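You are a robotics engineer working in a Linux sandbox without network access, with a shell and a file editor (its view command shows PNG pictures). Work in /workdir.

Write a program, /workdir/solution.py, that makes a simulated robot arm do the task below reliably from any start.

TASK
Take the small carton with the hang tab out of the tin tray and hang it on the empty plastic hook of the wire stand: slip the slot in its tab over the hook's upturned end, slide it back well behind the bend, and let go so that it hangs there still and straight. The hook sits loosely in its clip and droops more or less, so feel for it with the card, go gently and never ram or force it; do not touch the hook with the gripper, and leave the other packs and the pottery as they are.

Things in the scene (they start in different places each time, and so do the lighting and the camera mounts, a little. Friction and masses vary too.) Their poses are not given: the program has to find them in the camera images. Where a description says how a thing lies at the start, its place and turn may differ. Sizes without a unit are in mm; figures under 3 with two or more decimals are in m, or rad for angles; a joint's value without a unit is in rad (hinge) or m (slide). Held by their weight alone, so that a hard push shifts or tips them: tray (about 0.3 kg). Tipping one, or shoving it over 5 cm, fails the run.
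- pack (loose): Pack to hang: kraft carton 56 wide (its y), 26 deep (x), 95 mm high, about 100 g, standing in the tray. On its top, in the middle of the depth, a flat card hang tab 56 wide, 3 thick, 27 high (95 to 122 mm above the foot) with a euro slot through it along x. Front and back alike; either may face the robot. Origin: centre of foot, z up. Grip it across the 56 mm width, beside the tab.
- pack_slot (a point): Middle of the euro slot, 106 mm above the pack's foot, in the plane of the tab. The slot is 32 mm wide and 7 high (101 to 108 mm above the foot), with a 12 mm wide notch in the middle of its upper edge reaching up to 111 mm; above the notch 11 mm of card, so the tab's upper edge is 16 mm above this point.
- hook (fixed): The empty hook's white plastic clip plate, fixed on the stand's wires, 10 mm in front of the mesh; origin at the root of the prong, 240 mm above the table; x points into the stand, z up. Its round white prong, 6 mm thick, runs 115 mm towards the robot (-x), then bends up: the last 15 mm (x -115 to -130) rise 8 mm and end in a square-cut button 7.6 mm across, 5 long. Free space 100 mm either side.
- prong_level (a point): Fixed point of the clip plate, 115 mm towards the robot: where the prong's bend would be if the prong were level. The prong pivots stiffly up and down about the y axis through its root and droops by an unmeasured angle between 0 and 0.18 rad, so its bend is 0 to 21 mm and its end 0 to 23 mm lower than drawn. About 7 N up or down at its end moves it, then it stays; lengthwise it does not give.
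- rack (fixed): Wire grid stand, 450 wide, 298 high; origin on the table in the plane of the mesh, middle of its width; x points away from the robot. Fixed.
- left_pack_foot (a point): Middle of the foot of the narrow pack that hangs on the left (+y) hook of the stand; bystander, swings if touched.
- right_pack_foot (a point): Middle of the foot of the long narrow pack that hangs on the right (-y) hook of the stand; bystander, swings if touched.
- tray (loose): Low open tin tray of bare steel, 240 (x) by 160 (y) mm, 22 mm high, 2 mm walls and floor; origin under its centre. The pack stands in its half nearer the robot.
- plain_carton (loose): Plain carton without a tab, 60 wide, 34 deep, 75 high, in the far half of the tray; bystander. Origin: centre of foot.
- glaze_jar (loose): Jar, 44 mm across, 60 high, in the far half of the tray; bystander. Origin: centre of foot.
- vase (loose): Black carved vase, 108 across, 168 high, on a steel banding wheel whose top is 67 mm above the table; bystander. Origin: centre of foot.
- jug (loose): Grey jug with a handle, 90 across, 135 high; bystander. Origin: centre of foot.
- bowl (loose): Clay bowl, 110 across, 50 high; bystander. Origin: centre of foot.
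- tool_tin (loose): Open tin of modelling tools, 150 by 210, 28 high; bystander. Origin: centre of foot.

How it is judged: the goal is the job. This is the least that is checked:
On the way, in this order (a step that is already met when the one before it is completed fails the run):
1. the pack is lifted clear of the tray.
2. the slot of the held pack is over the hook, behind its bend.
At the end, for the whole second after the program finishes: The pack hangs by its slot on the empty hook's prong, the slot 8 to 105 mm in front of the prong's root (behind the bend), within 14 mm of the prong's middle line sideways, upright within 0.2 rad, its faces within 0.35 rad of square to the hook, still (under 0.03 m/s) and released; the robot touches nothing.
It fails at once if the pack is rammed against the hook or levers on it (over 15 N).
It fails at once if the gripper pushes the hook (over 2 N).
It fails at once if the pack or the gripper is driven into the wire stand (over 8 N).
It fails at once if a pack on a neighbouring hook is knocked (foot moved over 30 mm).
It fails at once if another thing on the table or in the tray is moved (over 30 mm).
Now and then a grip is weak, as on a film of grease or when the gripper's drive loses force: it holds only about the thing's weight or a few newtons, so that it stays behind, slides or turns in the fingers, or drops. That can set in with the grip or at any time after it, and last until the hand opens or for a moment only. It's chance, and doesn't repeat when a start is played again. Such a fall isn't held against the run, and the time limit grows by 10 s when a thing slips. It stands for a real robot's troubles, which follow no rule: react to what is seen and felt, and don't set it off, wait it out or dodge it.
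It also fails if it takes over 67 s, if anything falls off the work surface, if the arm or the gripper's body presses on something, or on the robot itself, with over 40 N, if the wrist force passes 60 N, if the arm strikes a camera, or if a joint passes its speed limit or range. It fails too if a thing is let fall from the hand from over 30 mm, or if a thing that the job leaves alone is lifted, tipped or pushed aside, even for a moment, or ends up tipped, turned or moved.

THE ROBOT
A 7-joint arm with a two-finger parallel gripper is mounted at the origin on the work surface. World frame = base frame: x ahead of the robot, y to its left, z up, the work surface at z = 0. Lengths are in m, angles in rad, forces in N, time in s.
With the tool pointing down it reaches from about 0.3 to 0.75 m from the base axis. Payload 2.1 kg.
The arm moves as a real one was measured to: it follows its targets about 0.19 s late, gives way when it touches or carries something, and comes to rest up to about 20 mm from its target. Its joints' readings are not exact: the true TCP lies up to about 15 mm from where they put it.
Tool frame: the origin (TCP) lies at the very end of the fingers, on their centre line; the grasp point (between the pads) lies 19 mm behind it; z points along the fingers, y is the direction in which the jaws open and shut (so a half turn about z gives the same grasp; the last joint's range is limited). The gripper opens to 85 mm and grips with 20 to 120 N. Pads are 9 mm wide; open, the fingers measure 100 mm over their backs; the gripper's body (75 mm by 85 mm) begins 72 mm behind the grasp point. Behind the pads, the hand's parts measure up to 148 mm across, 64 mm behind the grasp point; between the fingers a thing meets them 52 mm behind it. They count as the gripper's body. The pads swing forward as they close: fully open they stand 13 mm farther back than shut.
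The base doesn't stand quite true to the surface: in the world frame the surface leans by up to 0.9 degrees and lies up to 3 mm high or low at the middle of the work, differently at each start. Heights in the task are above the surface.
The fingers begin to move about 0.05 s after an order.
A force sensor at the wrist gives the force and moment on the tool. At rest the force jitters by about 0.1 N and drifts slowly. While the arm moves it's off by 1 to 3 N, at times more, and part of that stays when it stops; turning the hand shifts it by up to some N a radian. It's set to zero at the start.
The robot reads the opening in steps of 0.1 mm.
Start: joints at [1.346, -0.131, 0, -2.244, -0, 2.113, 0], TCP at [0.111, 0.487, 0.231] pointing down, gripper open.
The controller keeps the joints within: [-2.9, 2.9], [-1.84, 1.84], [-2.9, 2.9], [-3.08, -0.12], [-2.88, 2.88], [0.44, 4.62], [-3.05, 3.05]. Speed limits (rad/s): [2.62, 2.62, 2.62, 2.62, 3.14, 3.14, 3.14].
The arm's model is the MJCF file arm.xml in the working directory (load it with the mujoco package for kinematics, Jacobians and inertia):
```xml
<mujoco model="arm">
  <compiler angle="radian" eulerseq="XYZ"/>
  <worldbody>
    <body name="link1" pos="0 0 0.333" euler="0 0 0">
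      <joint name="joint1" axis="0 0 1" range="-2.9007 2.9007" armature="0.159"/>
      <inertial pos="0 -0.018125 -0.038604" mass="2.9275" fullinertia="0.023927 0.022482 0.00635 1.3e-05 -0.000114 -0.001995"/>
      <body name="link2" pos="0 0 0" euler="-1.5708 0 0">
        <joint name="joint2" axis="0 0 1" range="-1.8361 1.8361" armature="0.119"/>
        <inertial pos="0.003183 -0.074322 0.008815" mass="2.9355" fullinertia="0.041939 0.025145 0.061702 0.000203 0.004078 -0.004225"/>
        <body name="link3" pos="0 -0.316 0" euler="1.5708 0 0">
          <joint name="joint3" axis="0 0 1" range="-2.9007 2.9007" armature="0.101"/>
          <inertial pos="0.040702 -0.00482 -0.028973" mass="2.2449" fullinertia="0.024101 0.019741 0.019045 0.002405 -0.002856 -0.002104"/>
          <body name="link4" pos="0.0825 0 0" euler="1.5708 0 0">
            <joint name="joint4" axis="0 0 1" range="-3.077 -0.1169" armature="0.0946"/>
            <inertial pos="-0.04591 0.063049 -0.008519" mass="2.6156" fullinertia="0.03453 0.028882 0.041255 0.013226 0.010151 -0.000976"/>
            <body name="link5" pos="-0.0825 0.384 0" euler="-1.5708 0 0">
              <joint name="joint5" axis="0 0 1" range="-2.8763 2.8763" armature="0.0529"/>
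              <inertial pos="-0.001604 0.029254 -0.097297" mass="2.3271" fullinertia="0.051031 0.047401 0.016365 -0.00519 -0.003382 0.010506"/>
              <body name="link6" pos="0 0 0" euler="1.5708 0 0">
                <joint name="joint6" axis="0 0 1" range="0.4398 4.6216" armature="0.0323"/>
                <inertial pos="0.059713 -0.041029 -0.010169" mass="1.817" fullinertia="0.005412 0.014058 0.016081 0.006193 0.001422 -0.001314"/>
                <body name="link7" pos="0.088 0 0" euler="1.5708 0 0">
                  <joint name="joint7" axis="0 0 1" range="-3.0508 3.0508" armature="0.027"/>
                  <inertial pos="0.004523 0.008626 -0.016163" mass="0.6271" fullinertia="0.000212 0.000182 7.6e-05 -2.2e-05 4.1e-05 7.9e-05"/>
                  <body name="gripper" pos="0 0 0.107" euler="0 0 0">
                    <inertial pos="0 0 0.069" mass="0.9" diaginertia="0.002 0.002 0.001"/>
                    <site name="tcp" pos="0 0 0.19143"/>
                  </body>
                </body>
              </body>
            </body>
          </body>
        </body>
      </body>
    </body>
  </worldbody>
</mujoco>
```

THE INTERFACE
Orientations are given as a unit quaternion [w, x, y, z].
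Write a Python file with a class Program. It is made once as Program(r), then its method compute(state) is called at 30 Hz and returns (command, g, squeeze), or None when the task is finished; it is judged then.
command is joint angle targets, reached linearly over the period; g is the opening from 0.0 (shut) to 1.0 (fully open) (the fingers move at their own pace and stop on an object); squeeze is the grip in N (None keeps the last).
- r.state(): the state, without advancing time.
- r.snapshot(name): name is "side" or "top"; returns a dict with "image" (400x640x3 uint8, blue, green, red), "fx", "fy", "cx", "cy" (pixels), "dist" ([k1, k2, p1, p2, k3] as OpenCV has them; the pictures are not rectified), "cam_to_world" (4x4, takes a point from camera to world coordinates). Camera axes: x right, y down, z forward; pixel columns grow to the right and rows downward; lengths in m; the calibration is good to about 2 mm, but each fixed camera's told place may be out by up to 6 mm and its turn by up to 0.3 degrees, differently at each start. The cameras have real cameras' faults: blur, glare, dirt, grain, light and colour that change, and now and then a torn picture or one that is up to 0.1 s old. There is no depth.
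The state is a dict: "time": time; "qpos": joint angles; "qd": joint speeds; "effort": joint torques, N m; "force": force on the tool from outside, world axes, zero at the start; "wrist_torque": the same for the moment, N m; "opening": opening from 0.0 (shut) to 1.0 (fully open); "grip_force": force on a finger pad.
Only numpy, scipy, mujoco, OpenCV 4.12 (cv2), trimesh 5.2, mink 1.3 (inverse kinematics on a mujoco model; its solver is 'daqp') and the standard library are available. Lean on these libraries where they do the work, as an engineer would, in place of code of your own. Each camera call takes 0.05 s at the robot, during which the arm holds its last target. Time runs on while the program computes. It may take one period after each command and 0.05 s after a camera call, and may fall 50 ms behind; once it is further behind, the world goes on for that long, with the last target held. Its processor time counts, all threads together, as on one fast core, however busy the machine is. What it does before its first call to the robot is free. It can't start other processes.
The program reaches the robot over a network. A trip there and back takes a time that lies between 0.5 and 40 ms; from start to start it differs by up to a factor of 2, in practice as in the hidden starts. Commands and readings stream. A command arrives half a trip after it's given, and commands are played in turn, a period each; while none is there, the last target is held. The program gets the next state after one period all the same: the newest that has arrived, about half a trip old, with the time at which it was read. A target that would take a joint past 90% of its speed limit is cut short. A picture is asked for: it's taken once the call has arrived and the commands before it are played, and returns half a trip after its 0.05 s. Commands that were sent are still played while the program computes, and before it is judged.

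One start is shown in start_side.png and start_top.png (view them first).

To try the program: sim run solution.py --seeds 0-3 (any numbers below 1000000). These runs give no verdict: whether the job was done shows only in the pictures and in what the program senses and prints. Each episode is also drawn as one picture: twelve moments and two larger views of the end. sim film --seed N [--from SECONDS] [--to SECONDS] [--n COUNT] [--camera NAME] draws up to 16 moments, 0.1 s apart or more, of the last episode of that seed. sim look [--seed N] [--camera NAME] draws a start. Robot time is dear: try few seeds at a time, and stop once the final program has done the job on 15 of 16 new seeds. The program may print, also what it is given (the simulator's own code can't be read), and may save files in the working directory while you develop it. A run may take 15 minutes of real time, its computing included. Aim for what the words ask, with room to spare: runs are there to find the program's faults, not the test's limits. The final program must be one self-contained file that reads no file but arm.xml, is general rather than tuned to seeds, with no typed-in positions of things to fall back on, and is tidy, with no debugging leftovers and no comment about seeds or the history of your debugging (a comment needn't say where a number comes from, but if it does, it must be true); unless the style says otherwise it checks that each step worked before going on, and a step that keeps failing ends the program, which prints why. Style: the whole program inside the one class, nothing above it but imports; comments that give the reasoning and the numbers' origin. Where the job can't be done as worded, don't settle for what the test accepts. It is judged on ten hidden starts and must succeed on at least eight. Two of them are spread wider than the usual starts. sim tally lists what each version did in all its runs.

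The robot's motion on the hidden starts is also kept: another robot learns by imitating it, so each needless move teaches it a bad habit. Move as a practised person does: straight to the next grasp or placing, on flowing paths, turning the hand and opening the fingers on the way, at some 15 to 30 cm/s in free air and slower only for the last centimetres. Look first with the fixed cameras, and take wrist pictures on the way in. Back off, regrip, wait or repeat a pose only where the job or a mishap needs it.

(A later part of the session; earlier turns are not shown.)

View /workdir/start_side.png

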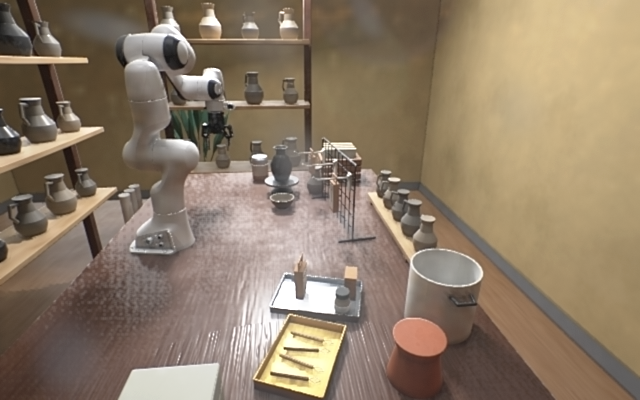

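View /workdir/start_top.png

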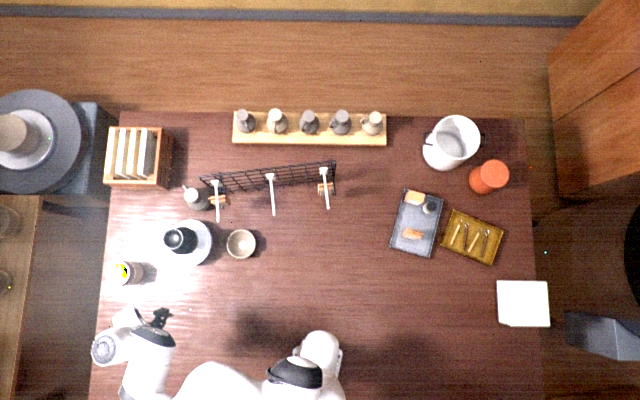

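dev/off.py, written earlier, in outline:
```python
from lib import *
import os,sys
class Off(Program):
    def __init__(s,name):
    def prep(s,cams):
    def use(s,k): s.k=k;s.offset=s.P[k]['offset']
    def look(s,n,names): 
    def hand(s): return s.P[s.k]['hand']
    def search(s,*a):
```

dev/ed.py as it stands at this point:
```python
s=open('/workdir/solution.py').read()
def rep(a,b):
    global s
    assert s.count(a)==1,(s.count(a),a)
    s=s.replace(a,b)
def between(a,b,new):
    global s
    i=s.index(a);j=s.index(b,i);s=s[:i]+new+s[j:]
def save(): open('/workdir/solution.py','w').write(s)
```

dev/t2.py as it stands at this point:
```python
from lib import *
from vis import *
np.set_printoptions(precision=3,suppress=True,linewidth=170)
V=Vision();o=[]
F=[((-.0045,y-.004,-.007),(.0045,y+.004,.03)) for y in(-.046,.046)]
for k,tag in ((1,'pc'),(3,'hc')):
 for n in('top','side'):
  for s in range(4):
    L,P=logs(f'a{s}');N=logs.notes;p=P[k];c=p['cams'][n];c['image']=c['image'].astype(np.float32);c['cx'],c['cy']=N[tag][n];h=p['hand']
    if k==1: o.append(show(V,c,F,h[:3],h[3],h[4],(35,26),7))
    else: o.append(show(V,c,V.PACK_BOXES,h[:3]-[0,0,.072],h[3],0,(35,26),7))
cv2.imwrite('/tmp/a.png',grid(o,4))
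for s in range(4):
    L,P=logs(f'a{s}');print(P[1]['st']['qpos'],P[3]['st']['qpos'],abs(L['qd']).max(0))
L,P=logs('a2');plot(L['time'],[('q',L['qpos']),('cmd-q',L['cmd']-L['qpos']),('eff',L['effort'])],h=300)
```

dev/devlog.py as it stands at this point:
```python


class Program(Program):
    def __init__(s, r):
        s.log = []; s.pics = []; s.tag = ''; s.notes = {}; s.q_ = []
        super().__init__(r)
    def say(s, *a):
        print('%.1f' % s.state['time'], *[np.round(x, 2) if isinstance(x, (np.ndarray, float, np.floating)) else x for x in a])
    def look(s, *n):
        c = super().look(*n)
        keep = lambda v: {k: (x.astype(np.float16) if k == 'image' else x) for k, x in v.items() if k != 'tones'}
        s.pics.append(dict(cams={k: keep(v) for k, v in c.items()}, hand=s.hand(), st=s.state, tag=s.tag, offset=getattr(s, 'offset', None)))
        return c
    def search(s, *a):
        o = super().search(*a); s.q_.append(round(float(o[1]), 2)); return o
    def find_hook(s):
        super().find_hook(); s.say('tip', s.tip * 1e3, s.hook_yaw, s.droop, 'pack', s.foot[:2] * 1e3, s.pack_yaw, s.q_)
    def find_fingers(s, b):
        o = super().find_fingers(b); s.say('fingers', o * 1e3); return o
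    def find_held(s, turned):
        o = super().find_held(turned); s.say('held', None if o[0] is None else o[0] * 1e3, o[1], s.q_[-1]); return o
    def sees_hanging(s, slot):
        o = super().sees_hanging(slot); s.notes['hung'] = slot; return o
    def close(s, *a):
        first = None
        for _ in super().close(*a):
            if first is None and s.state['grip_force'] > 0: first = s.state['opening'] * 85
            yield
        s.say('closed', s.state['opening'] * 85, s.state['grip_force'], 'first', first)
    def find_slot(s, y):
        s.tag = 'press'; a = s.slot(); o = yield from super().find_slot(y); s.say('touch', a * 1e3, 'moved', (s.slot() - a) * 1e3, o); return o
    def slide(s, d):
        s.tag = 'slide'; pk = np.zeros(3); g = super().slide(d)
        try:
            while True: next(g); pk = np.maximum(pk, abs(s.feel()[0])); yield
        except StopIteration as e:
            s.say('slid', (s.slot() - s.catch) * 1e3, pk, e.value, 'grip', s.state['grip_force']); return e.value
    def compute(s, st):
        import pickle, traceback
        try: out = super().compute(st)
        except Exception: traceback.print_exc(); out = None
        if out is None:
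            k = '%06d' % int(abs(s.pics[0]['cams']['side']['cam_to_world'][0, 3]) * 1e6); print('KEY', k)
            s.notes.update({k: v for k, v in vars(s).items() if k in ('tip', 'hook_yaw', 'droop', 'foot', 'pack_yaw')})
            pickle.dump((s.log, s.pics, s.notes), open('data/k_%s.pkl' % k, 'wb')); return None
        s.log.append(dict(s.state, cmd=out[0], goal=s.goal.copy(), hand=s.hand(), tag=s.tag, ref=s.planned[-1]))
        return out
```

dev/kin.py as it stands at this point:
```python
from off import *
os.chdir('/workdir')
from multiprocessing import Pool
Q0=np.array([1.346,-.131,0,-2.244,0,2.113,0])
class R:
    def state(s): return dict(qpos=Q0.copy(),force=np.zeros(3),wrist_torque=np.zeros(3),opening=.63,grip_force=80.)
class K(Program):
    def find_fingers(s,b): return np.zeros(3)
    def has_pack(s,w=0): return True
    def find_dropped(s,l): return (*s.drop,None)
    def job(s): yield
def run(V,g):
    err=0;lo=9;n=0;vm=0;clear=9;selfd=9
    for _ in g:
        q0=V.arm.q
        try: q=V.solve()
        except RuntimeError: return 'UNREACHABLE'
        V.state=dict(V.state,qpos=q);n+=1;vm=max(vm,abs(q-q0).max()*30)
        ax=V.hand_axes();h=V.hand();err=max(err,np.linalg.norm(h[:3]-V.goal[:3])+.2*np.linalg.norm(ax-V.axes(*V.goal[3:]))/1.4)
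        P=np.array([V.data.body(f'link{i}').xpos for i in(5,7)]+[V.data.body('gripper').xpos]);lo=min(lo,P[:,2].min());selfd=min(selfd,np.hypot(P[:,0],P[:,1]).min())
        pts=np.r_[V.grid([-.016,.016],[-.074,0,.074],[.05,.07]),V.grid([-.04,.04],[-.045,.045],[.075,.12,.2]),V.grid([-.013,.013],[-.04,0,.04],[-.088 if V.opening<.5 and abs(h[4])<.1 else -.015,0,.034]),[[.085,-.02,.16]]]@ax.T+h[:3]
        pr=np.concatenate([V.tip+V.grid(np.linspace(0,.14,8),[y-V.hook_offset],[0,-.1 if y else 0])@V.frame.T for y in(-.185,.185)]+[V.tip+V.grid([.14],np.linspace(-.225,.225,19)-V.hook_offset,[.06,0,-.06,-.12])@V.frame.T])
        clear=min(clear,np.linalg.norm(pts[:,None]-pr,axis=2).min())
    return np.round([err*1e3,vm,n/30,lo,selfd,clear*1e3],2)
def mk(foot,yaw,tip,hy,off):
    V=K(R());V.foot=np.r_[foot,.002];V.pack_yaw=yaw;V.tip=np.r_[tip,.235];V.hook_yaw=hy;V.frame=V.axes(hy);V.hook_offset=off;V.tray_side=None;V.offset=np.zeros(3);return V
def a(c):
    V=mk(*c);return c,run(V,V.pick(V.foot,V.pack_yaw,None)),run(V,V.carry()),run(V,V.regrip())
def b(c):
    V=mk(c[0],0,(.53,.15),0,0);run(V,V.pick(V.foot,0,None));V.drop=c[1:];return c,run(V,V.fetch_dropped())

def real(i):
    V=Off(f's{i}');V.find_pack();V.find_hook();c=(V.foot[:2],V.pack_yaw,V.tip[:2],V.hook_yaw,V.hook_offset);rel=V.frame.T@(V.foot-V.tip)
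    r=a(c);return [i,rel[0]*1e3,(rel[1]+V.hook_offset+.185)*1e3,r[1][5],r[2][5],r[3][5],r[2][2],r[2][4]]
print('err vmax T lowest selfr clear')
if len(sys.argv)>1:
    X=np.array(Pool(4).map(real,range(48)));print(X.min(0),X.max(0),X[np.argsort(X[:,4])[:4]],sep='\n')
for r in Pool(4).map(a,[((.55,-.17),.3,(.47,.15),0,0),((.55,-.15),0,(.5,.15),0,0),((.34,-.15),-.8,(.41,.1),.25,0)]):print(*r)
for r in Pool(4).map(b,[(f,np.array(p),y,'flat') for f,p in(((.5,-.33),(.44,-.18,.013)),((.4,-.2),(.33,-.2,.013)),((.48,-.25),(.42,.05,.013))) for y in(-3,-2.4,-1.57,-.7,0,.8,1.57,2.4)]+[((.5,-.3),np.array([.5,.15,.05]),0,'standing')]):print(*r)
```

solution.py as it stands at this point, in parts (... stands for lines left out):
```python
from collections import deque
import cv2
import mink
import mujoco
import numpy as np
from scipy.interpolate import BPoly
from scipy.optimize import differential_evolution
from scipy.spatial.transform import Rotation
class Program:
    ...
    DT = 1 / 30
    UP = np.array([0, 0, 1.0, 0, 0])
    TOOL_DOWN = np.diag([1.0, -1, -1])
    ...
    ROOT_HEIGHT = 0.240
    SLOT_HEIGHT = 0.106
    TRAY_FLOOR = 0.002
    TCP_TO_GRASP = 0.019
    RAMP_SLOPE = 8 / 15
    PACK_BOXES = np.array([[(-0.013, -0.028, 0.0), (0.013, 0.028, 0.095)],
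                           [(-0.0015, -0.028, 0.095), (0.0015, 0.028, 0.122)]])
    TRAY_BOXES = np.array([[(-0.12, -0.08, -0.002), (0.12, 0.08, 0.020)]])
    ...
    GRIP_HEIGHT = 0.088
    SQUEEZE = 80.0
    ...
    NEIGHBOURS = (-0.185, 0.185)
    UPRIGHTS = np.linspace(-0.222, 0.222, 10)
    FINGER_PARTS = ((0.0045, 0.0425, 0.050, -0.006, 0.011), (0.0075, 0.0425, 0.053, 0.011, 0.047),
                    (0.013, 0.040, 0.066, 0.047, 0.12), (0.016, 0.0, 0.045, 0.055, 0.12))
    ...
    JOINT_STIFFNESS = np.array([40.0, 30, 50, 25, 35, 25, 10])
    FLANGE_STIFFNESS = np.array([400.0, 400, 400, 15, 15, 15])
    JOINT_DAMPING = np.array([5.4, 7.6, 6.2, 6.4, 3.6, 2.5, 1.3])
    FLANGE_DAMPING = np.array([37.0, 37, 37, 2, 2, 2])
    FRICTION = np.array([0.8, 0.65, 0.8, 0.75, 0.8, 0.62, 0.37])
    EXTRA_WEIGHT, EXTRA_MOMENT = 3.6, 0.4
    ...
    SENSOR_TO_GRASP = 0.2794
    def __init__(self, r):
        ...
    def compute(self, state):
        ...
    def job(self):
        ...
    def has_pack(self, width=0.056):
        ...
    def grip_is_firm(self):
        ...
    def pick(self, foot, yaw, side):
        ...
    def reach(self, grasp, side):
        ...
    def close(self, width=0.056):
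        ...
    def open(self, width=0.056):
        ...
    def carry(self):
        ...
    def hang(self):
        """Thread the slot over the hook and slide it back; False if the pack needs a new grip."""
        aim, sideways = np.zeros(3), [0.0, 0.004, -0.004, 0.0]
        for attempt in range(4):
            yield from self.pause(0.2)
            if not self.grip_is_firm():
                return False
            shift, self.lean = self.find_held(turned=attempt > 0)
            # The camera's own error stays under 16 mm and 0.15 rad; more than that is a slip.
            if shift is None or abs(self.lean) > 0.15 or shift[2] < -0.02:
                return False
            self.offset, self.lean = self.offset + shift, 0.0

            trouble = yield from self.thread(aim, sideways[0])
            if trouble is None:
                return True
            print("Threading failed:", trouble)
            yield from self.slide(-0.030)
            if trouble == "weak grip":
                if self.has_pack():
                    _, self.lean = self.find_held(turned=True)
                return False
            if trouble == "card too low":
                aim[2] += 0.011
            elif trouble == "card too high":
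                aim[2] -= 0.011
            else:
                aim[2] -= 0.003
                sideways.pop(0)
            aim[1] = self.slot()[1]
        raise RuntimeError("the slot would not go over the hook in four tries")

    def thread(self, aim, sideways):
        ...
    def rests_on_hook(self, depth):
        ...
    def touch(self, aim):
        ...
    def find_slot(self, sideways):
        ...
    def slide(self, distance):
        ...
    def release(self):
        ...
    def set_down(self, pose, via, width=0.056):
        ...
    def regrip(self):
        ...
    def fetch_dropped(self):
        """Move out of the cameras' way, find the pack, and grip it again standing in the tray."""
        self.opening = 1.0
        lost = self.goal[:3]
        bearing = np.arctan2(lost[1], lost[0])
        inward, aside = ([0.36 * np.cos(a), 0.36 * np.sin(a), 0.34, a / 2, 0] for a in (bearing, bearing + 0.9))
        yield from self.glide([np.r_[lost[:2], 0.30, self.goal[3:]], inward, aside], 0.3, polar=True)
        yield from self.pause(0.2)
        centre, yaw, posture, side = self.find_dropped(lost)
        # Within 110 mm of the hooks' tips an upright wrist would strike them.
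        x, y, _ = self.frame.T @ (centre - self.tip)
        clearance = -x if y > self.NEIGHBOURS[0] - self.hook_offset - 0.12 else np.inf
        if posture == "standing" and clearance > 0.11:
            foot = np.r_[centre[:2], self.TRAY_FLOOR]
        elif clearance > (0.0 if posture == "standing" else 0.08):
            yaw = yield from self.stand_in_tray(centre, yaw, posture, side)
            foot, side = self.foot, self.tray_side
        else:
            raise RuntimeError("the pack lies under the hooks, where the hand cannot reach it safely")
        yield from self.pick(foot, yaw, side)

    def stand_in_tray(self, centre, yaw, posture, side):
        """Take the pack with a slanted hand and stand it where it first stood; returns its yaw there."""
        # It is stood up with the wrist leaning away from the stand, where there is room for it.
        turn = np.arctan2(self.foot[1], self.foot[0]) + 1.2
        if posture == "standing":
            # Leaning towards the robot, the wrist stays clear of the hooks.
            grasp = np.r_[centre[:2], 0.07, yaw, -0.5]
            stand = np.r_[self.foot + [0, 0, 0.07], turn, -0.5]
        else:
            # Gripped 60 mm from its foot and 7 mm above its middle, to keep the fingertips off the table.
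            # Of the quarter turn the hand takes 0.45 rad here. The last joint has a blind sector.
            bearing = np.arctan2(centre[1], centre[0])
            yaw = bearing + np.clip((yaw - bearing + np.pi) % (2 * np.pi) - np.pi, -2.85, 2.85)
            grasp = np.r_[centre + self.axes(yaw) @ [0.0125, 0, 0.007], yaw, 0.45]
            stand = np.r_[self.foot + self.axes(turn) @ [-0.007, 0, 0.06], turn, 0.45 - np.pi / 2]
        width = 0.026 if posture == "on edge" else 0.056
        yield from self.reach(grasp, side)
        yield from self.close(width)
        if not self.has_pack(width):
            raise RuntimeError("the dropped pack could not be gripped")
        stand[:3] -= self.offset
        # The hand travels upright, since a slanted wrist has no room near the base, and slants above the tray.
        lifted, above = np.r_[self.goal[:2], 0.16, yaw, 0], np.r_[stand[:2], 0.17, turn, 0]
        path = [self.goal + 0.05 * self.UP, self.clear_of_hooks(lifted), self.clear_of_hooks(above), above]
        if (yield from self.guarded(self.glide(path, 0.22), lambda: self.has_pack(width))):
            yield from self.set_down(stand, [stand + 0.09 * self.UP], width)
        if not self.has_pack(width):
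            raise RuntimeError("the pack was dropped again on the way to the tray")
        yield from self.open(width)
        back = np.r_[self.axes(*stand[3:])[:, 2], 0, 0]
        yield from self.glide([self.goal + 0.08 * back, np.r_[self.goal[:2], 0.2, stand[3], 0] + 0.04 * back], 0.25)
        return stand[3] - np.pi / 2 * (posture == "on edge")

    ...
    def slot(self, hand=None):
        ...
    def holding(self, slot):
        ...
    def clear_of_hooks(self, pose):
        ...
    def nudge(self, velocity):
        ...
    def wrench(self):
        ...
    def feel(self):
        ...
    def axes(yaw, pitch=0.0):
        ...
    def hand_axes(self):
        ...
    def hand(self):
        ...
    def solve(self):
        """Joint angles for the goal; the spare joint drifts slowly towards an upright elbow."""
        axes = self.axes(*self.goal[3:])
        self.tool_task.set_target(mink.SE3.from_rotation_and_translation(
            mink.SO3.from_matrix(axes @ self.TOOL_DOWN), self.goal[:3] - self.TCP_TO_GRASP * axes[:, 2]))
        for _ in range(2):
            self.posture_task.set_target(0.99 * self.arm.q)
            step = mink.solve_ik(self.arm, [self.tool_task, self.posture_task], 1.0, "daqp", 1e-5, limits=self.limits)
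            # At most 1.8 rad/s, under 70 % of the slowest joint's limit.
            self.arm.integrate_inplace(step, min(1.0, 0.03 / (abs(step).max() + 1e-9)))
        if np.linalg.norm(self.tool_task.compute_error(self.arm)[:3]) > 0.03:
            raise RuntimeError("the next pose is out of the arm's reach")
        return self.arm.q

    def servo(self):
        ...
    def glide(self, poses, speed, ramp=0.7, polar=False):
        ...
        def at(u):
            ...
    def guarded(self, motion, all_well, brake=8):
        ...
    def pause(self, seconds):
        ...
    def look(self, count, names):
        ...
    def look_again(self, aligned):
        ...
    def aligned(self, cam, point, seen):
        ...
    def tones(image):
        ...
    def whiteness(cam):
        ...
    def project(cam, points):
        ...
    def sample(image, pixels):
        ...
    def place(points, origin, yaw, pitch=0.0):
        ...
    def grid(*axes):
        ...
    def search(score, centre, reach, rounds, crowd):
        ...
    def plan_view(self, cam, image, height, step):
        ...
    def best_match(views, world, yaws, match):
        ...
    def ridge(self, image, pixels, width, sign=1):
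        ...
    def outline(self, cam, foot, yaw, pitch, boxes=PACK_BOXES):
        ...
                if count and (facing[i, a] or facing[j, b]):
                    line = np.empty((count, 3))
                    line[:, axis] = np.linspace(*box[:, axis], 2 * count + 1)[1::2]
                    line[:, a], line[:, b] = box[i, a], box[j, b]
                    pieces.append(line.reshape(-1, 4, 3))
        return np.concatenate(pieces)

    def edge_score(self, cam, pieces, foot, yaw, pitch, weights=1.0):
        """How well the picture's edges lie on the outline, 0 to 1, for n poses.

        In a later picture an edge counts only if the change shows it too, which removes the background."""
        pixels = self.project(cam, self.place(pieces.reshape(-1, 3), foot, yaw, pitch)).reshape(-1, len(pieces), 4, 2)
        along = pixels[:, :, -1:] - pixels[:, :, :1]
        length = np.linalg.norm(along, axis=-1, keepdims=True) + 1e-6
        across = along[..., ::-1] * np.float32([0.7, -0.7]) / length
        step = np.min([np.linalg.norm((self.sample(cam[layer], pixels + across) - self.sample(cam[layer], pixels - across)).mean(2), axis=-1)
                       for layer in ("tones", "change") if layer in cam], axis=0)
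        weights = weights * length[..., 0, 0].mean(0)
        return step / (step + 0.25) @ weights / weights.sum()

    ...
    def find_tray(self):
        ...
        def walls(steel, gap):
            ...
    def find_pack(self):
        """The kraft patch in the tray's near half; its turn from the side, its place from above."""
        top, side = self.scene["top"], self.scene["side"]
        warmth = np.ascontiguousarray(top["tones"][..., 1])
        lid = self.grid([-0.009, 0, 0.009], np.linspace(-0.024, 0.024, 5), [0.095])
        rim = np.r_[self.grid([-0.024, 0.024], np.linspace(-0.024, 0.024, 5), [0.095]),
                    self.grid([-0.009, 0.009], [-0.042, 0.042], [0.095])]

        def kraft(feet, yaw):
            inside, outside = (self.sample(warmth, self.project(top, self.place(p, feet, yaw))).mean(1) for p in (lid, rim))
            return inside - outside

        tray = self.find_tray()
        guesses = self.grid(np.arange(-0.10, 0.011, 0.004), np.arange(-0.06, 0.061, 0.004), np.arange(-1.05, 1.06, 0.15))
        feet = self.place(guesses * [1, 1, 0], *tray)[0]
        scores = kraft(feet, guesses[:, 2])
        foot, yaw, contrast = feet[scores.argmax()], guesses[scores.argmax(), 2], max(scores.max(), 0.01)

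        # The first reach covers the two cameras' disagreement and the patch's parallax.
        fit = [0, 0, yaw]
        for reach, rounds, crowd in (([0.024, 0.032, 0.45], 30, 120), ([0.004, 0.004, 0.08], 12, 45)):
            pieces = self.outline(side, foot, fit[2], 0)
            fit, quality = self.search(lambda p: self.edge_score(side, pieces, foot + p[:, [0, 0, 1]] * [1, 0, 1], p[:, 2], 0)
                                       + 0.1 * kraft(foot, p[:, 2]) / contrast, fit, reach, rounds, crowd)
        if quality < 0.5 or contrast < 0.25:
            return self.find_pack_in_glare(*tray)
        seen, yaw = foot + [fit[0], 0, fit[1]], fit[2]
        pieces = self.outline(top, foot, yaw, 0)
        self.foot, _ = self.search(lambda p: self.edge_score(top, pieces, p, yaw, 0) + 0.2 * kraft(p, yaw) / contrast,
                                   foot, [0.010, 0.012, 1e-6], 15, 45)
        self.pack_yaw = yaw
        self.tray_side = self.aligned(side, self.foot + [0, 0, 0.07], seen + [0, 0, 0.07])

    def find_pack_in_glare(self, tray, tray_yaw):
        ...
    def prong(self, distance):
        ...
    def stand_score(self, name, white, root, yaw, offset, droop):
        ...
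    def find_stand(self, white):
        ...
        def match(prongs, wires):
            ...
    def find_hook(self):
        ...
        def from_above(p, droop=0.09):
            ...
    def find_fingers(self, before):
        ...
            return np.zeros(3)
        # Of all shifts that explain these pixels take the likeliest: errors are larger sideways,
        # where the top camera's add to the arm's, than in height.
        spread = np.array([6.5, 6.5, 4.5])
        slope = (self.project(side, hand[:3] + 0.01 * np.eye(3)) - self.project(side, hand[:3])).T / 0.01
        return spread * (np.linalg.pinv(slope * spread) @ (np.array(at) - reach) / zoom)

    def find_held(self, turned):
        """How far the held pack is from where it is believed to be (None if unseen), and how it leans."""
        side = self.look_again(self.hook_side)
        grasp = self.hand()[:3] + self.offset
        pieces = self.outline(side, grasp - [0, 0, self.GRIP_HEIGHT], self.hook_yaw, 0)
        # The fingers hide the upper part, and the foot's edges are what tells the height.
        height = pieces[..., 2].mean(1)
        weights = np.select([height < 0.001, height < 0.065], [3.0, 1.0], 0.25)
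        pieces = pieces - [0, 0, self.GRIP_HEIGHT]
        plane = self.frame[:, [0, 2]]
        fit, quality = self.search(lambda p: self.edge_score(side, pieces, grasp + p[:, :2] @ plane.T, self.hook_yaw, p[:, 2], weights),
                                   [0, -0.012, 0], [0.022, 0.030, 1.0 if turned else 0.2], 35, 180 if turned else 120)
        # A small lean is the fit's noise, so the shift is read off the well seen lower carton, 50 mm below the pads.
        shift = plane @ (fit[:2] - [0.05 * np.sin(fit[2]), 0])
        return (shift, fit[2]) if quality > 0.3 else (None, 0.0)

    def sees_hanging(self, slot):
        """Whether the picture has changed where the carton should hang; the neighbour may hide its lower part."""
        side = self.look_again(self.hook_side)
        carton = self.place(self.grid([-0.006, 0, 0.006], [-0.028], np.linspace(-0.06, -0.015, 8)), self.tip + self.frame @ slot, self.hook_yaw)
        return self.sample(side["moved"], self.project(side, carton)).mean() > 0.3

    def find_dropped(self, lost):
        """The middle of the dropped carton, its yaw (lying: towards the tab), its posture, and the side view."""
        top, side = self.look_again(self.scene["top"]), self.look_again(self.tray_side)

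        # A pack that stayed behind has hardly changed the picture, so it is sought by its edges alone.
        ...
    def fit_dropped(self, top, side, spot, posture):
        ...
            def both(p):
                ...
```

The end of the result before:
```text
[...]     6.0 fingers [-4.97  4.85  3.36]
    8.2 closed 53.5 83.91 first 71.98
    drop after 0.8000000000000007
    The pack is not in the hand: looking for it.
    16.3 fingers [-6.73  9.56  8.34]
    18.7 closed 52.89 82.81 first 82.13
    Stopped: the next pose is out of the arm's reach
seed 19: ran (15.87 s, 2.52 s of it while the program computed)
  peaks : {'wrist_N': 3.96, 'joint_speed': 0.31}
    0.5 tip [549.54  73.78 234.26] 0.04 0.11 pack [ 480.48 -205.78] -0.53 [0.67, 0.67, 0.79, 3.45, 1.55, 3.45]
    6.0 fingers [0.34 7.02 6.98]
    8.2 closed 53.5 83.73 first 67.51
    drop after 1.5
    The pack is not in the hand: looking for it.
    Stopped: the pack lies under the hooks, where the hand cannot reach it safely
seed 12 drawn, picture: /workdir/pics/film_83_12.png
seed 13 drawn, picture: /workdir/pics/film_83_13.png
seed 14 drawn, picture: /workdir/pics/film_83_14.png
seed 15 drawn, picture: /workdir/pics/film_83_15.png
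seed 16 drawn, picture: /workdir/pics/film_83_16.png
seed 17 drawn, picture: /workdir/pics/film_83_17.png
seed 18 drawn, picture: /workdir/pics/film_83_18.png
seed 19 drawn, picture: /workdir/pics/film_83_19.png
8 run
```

```bash
cd /workdir/dev; cat > t9.py <<'E'
from off import *
o=[]
for n in sys.argv[1:]:
    V=Off(n);V.find_pack();V.find_hook()
    for k,p in enumerate(V.P):
        if k and 'side' in p['cams'] and p['hand'][2]>.18 and p['hand'][2]<.26 and len(p['cams'])==1 and p['hand'][1]>-.05:
            V.use(k);sh,l=V.find_held(False);c=V.look_again(V.hook_side);f=p['hand'][:3]+V.offset-[0,0,V.GRIP_HEIGHT]+(0 if sh is None else sh)
            print(n,k,sh if sh is None else sh*1e3,round(l,2),V.q_[-1]);a=over(V,c,f,V.hook_yaw,0,(16,30),5);cv2.putText(a,n,(2,12),0,.5,(0,0,255))
            o.append(np.vstack([a,over(V,c,f,V.hook_yaw,0,(16,30),5,False),over(V,dict(c,image=np.dstack([c['moved']]*3)),f,V.hook_yaw,0,(16,30),5,False)]));break
cv2.imwrite('/tmp/a.png',grid(o,12))
E
python t9.py d12 d14 d15 d16 c4 c5 c6 c7 c8 c9 c10 b3; sim film --seed 17 --from 24 --to 36 --n 12
```

View /tmp/a.png

View /workdir/pics/film_83_18.png

```text
d12 6 [ 6.639 -0.397 -0.869] -0.03 0.6
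d14 6 [ 0.504  0.071 -0.388] 0.02 0.61
d15 5 None 0.0 0.22
d16 5 [-0.376  0.018  4.828] -0.12 0.51
c4 2 [-7.799  0.872  6.986] 0.04 0.68
c5 2 [ 2.321  0.07  -3.446] 0.02 0.5
c6 2 [-9.564 -0.873  1.873] -0.0 0.7
c7 2 [-6.334 -0.12  -3.302] 0.01 0.56
c8 2 [-6.117 -0.02   4.355] 0.06 0.62
c9 2 [-4.93   0.428  7.197] 0.06 0.42
c10 2 [-1.681  0.219  3.003] 0.03 0.68
picture: /workdir/dev/pics/part_0_17.png
Traceback (most recent call last):
  File "/workdir/dev/t9.py", line 7, in <module>
    V.use(k);sh,l=V.find_held(False);c=V.look_again(V.hook_side);f=p['hand'][:3]+V.offset-[0,0,V.GRIP_HEIGHT]+(0 if sh is None else sh)
    ~~~~~^^^
  File "/workdir/dev/off.py", line 19, in use
    def use(s,k): s.k=k;s.offset=s.P[k]['offset']
                                 ~~~~~~^^^^^^^^^^
KeyError: 'offset'
```

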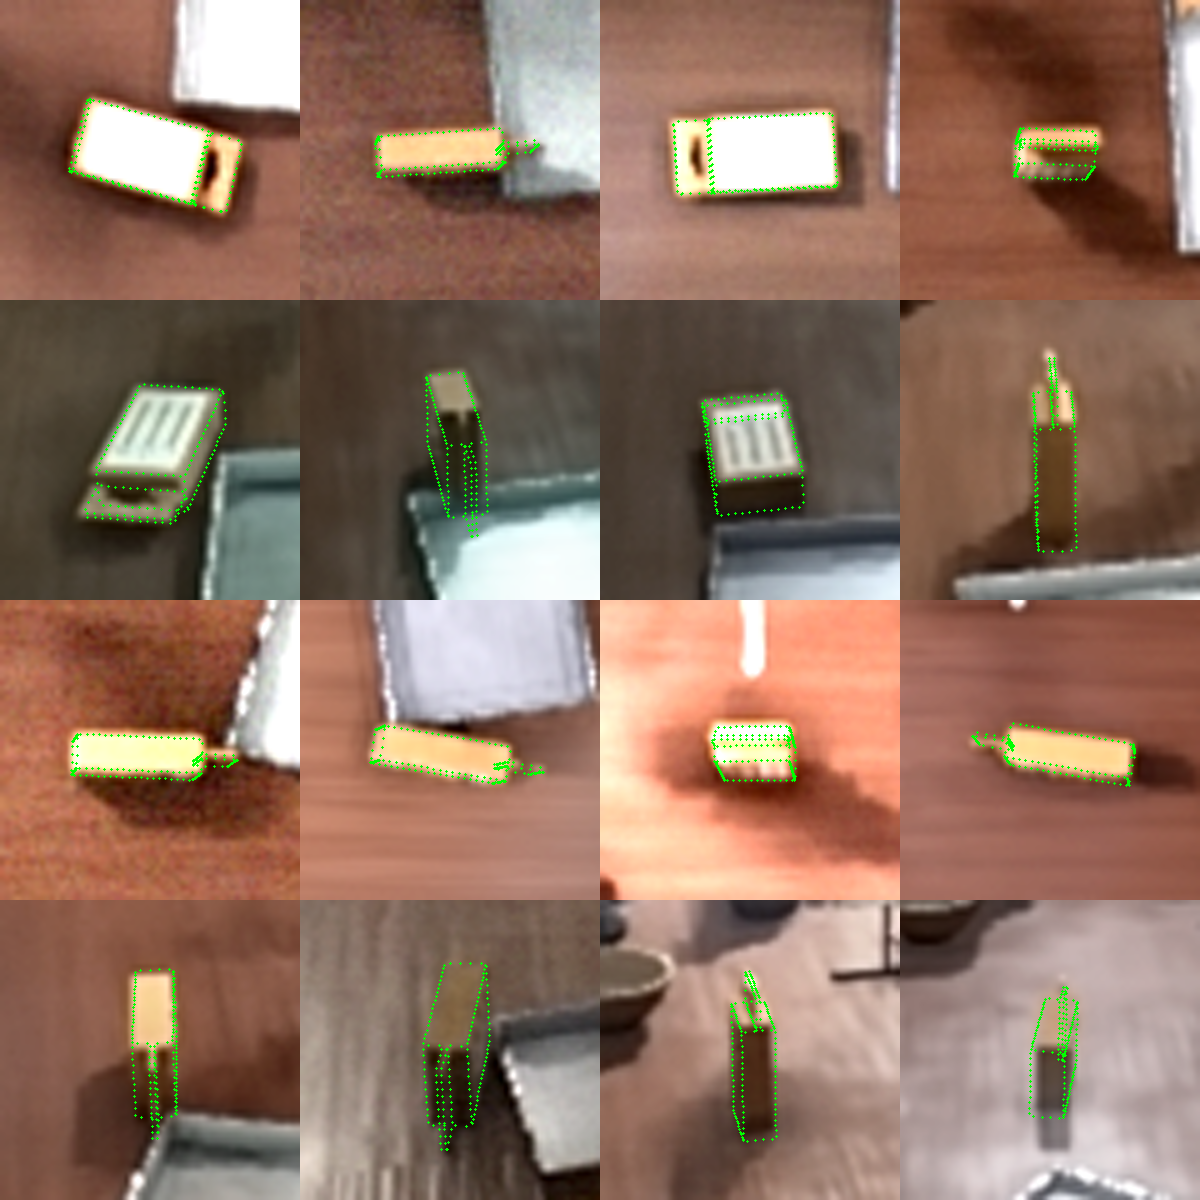

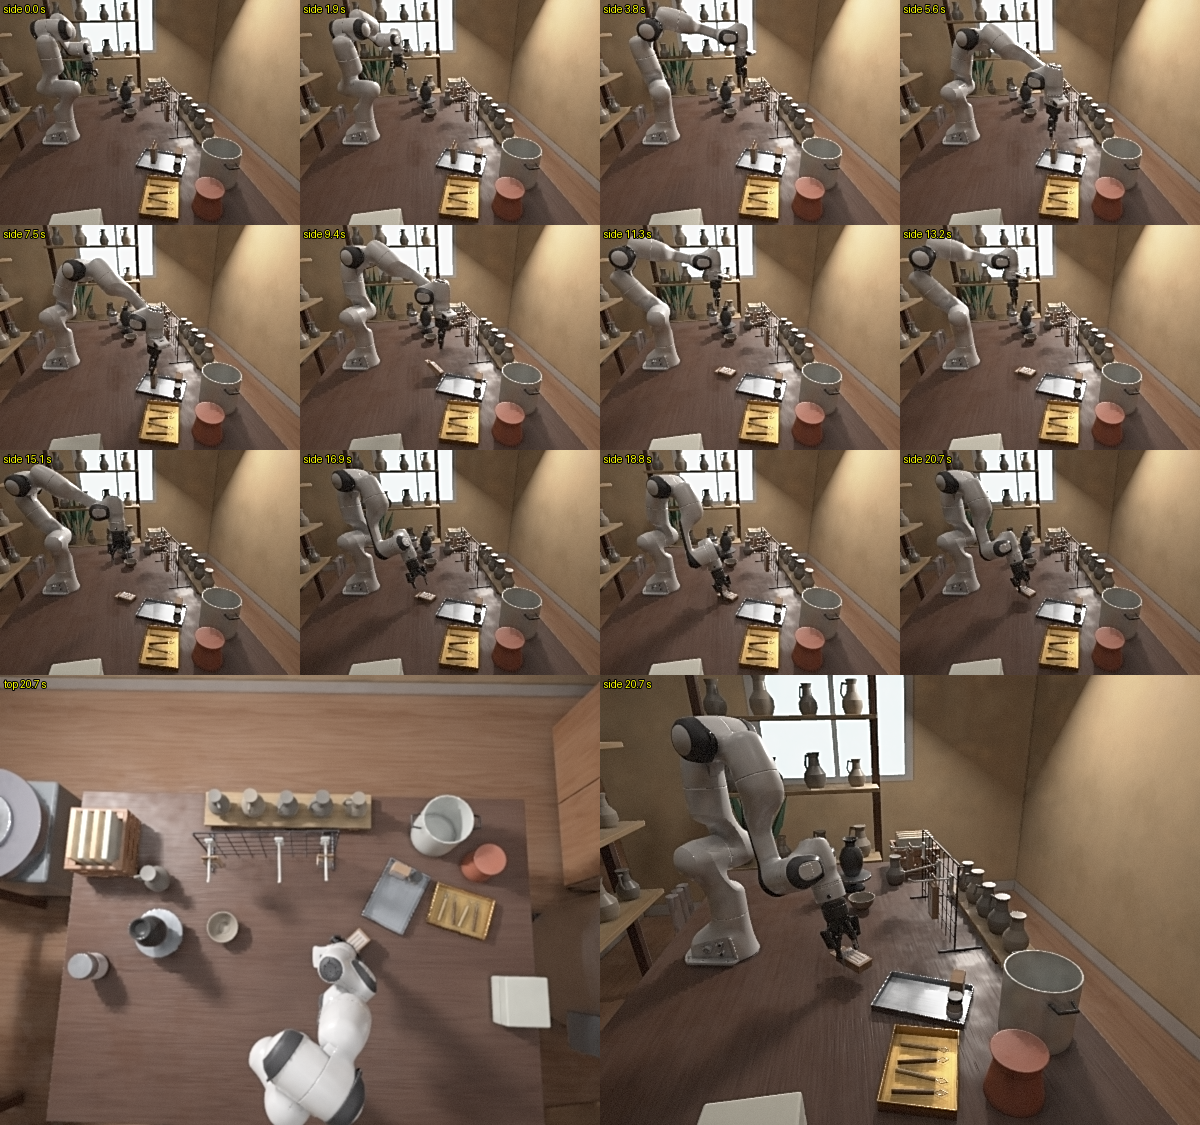

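```bash
cd /workdir/dev; python t9.py d12 d14 d15 d16 c4 c5 c6 c7 c8 c9 c10 >/dev/null; mv pics/* ../pics/; rmdir pics
```

View /tmp/a.png

View /workdir/pics/part_0_17.png

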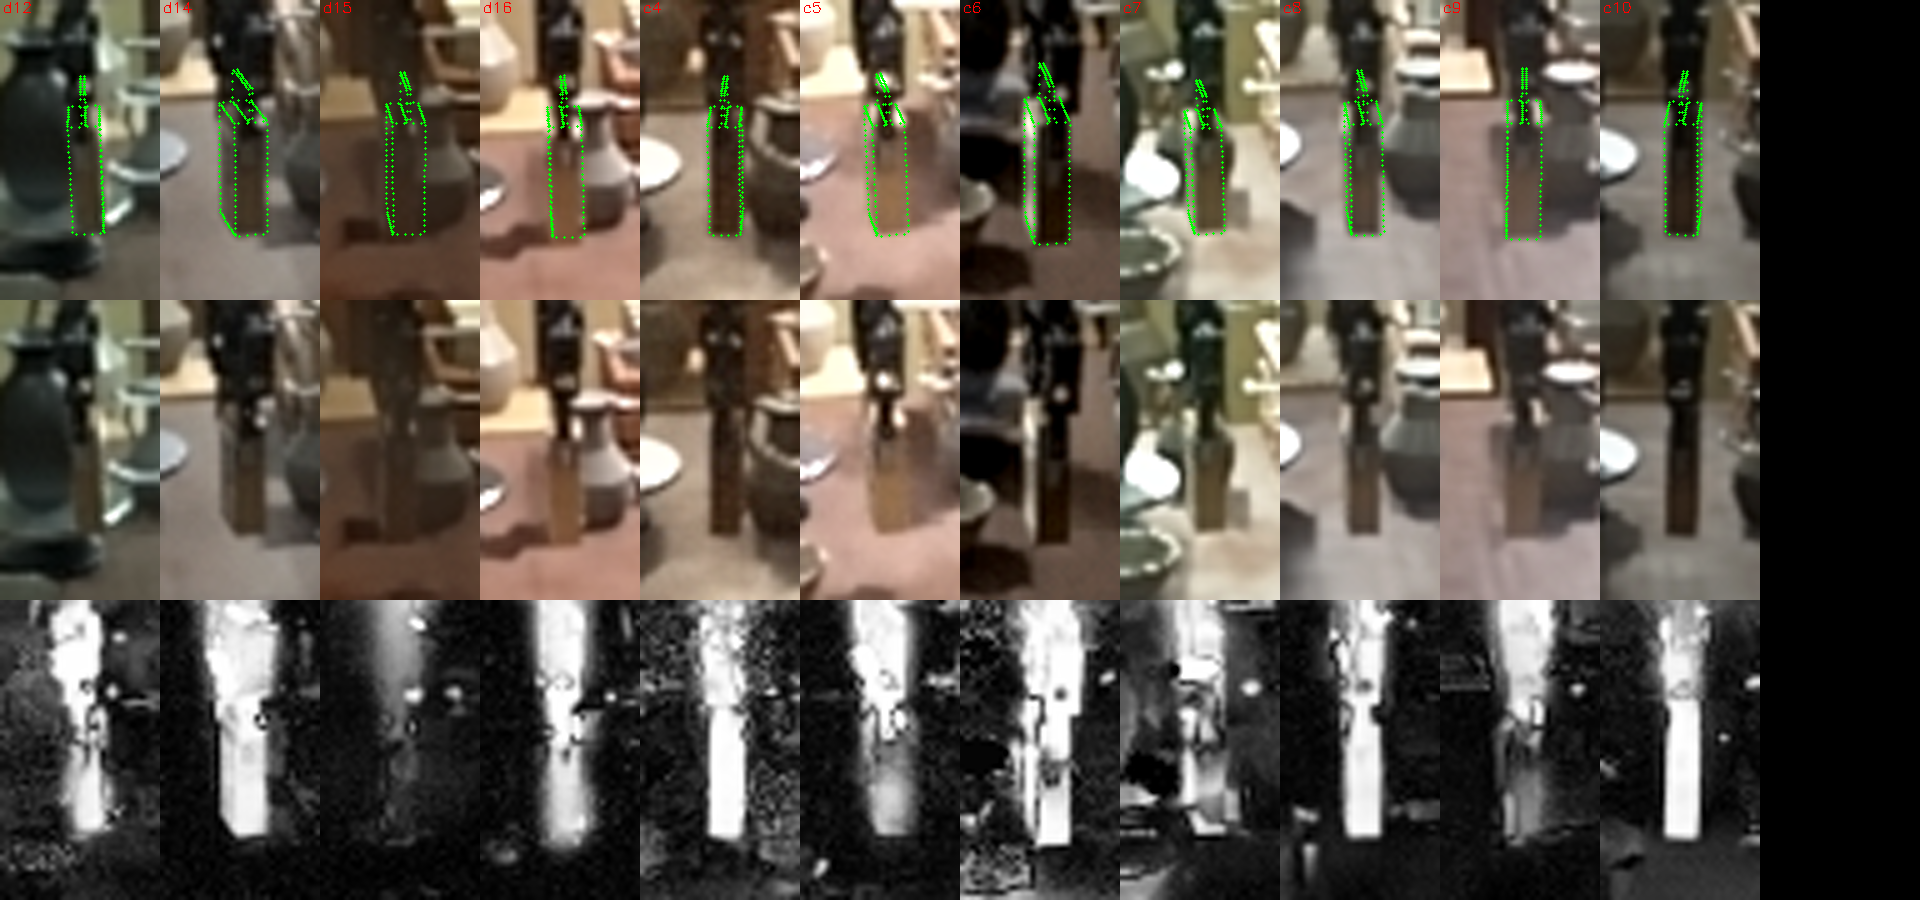

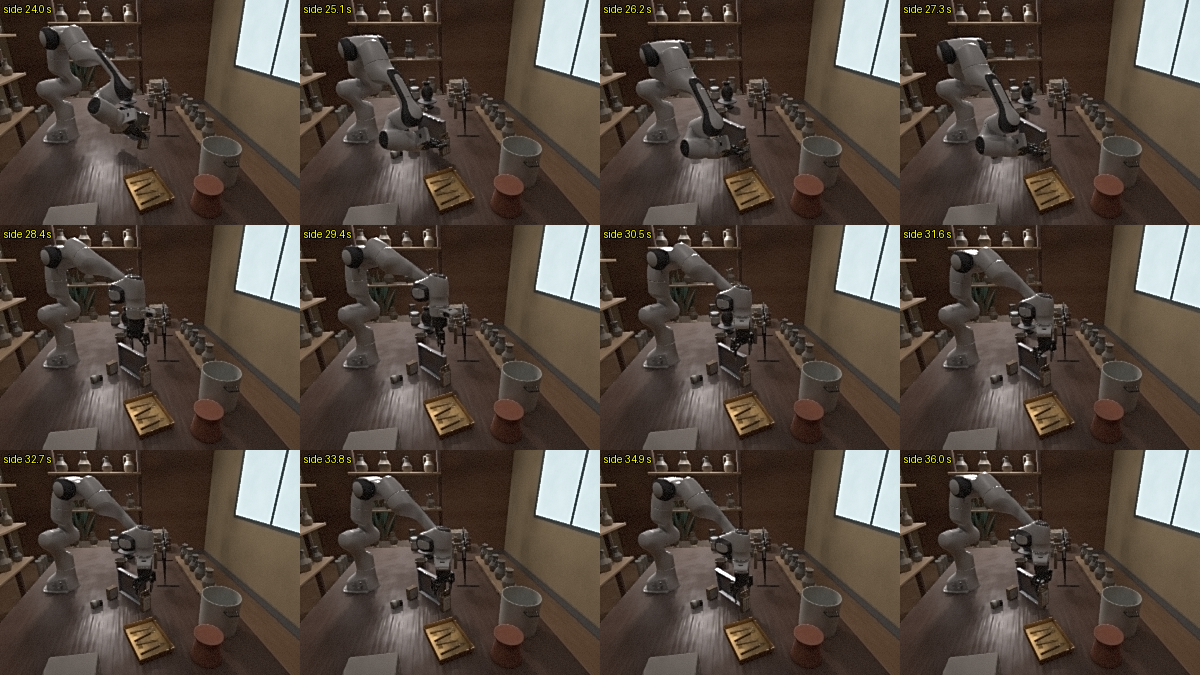

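```bash
cd /workdir/dev; python - <<'E'
from ed import *
between("    def find_held(self","    def sees_hanging",'''    def find_held(self, turned):
        """How far the held pack is from where it is believed to be, and how it leans."""
        side = self.look_again(self.hook_side)
        grasp = self.hand()[:3] + self.offset
        pieces = self.outline(side, grasp - [0, 0, self.GRIP_HEIGHT], self.hook_yaw, 0)
        # The fingers hide the upper part, and the foot's edges are what tells the height.
        height = pieces[..., 2].mean(1)
        weights = np.select([height < 0.001, height < 0.070], [3.0, 1.0], 0.25)
        pieces = pieces - [0, 0, self.GRIP_HEIGHT]
        plane = self.frame[:, [0, 2]]

        def score(p):
            # Kraft may differ from the table in colour only, and colour edges are broad. Where it does
            # not stand out at all, the penalty keeps the fit near what the joints say.
            edges = [self.edge_score(side, pieces, grasp + p[:, :2] @ plane.T, self.hook_yaw, p[:, 2], weights, gap) for gap in (0.7, 1.6)]
            return np.mean(edges, 0) - np.minimum(((p - [0, -0.002, 0]) / [0.03, 0.016, 0.12]) ** 2, 1) @ [0.05, 0.07, 0.05]

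        fit, _ = self.search(score, [0, -0.012, 0], [0.022, 0.030, 1.0 if turned else 0.2], 25, 180 if turned else 90)
        # A small lean is the fit's noise, so the shift is read off the well seen lower carton, 50 mm below the pads.
        return plane @ (fit[:2] - [0.05 * np.sin(fit[2]), 0]), fit[2]

''')
rep("pitch, weights=1.0):","pitch, weights=1.0, gap=0.7):")
rep("np.float32([0.7, -0.7])","np.float32([gap, -gap])")
rep("if shift is None or abs(self.lean)","if abs(self.lean)")
between("        # Within 110 mm of the hooks' tips","        yield from self.pick(foot, yaw, side)",'''        # The wrist needs 55 mm in front of the hooks' tips, its bracket 115 mm, a slant towards them 80 mm more.
        x, y, _ = self.frame.T @ (centre - self.tip)
        room = -x if y > self.NEIGHBOURS[0] - self.hook_offset - 0.12 else np.inf
        turn = yaw - self.hook_yaw
        needed = max(0.055, 0.115 * np.cos(turn - 0.8))
        if posture == "standing" and room > needed:
            foot = np.r_[centre[:2], self.TRAY_FLOOR]
        elif room > (0.0 if posture == "standing" else needed + 0.08 * max(np.cos(turn), 0)):
            yaw = yield from self.stand_in_tray(centre, yaw, posture, side)
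            foot, side = self.foot, self.tray_side
        else:
            raise RuntimeError("the pack lies under the hooks, where the hand cannot reach it safely")
''')
between("            # Gripped 60 mm from its foot","        width = 0.026",'''            # Gripped 60 mm from its foot and above its middle, to keep the fingertips off the table and,
            # on edge, above the tray's wall. Of the quarter turn the hand takes 0.45 rad here.
            above = 0.019 if posture == "on edge" else 0.007
            bearing = np.arctan2(centre[1], centre[0])
            yaw = bearing + np.clip((yaw - bearing + np.pi) % (2 * np.pi) - np.pi, -2.85, 2.85)  # the last joint's range
            grasp = np.r_[centre + self.axes(yaw) @ [0.0125, 0, above], yaw, 0.45]
            stand = np.r_[self.foot + self.axes(turn) @ [-above, 0, 0.06], turn, 0.45 - np.pi / 2]
            fingers = self.place(self.grid([-0.01, 0.01], [-0.054, 0.054], [0]), grasp[:3], yaw)[0]
            in_tray = (abs((fingers - self.tray) @ self.axes(self.tray_yaw))[:, :2] < self.TRAY_BOXES[0, 1, :2]).all(1)
            if posture == "flat" and in_tray.any() != in_tray.all():
                raise RuntimeError("the pack lies against the tray's wall, which the fingers would grip with it")
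''')
rep('''lifted, above = np.r_[self.goal[:2], 0.16, yaw, 0], np.r_[stand[:2], 0.17, turn, 0]
        path = [self.goal + 0.05 * self.UP, self.clear_of_hooks(lifted), self.clear_of_hooks(above), above]''','''lifted, arrival = np.r_[self.goal[:2], 0.16, yaw, 0], np.r_[stand[:2], 0.17, turn, 0]
        first = self.goal + 0.03 * self.UP if posture == "standing" else lifted
        path = [first, self.clear_of_hooks(lifted), self.clear_of_hooks(arrival), arrival]''')
rep("        tray = self.find_tray()\n","        self.tray, self.tray_yaw = self.find_tray()\n")
rep("[1, 1, 0], *tray)[0]","[1, 1, 0], self.tray, self.tray_yaw)[0]")
rep("self.find_pack_in_glare(*tray)","self.find_pack_in_glare(self.tray, self.tray_yaw)")
rep("[:3]) > 0.03:","[:3]) > 0.02:")
save()
s=open('kin.py').read().replace("V.tray_side=None;","V.tray_side=None;V.tray=np.ones(3);V.tray_yaw=0;").replace("return 'UNREACHABLE'","return f'UNREACHABLE {V.goal} {V.arm.q}'").replace("    for _ in g:","    for _ in safe(g):").replace("def run(V,g):","def safe(g):\n    try: yield from g\n    except RuntimeError as e: print(e)\ndef run(V,g):").replace("vm=0;","vm=0.;");open('kin.py','w').write(s)
E
sed -i 's/None if o\[0\] is None else o\[0\]/o[0]/' devlog.py
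python t9.py d12 d14 d15 d16 c4 c5 c6 c7 c8 c9 c10; OMP_NUM_THREADS=1 python kin.py | grep -E "UNRE|standing|hooks"
```

```text
d12 6 [ 6.709 -0.401 -0.453] -0.03 0.63
d14 6 [ 0.426  0.06  -0.553] 0.01 0.64
d15 5 [-1.736 -0.005 -0.033] 0.01 0.22
d16 5 [ 1.102 -0.053  3.913] -0.02 0.55
c4 2 [-8.12   0.908  4.332] 0.03 0.68
c5 2 [ 3.184  0.095 -3.547] 0.01 0.54
c6 2 [-9.242 -0.844  1.353] 0.0 0.71
c7 2 [-6.079 -0.115 -3.363] 0.01 0.56
c8 2 [-8.607 -0.028  2.824] -0.02 0.63
c9 2 [-5.455  0.474  6.778] 0.05 0.39
c10 2 [-1.628  0.212  1.559] 0.02 0.71
the pack lies under the hooks, where the hand cannot reach it safely
the pack lies under the hooks, where the hand cannot reach it safely
the pack lies under the hooks, where the hand cannot reach it safely
((0.5, -0.33), array([ 0.44 , -0.18 ,  0.013]), -3, 'flat') UNREACHABLE [ 0.425 -0.183  0.081 -2.969  0.253] [-0.251  0.083 -0.087 -2.662  0.991  2.952  1.694]
((0.5, -0.33), array([ 0.44 , -0.18 ,  0.013]), 2.4, 'flat') UNREACHABLE [ 0.429 -0.172  0.07   2.393  0.291] [-0.506  0.134 -0.011 -2.635 -1.342  3.062 -1.588]
((0.4, -0.2), array([ 0.33 , -0.2  ,  0.013]), -3, 'flat') UNREACHABLE [ 0.285 -0.206  0.106 -3.     0.389] [-0.807 -0.482  0.139 -2.996  0.664  2.648  1.747]
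((0.4, -0.2), array([ 0.33 , -0.2  ,  0.013]), 2.4, 'flat') UNREACHABLE [ 0.3   -0.166  0.131  2.301  0.309] [-0.025 -0.708 -0.559 -2.995 -0.734  2.468 -2.233]
((0.48, -0.25), array([0.42 , 0.05 , 0.013]), -3, 'flat') UNREACHABLE [ 0.408  0.044  0.063 -2.723  0.31 ] [ 0.09   0.072  0.199 -2.704  1.792  3.109  1.229]
((0.48, -0.25), array([0.42 , 0.05 , 0.013]), -2.4, 'flat') UNREACHABLE [ 0.41   0.039  0.081 -2.373  0.253] [ 0.183 -0.032 -0.023 -2.797  1.045  2.937  1.539]
((0.48, -0.25), array([0.42 , 0.05 , 0.013]), 2.4, 'flat') UNREACHABLE [0.409 0.049 0.104 2.351 0.18 ] [ 0.161 -0.115 -0.002 -2.781 -0.544  2.765 -1.72 ]
((0.5, -0.3), array([0.5 , 0.15, 0.05]), 0, 'standing') UNREACHABLE [ 0.472  0.123  0.109  0.04  -0.355] [-0.283  0.051  0.446 -2.634 -1.01   3.049  1.131]
```

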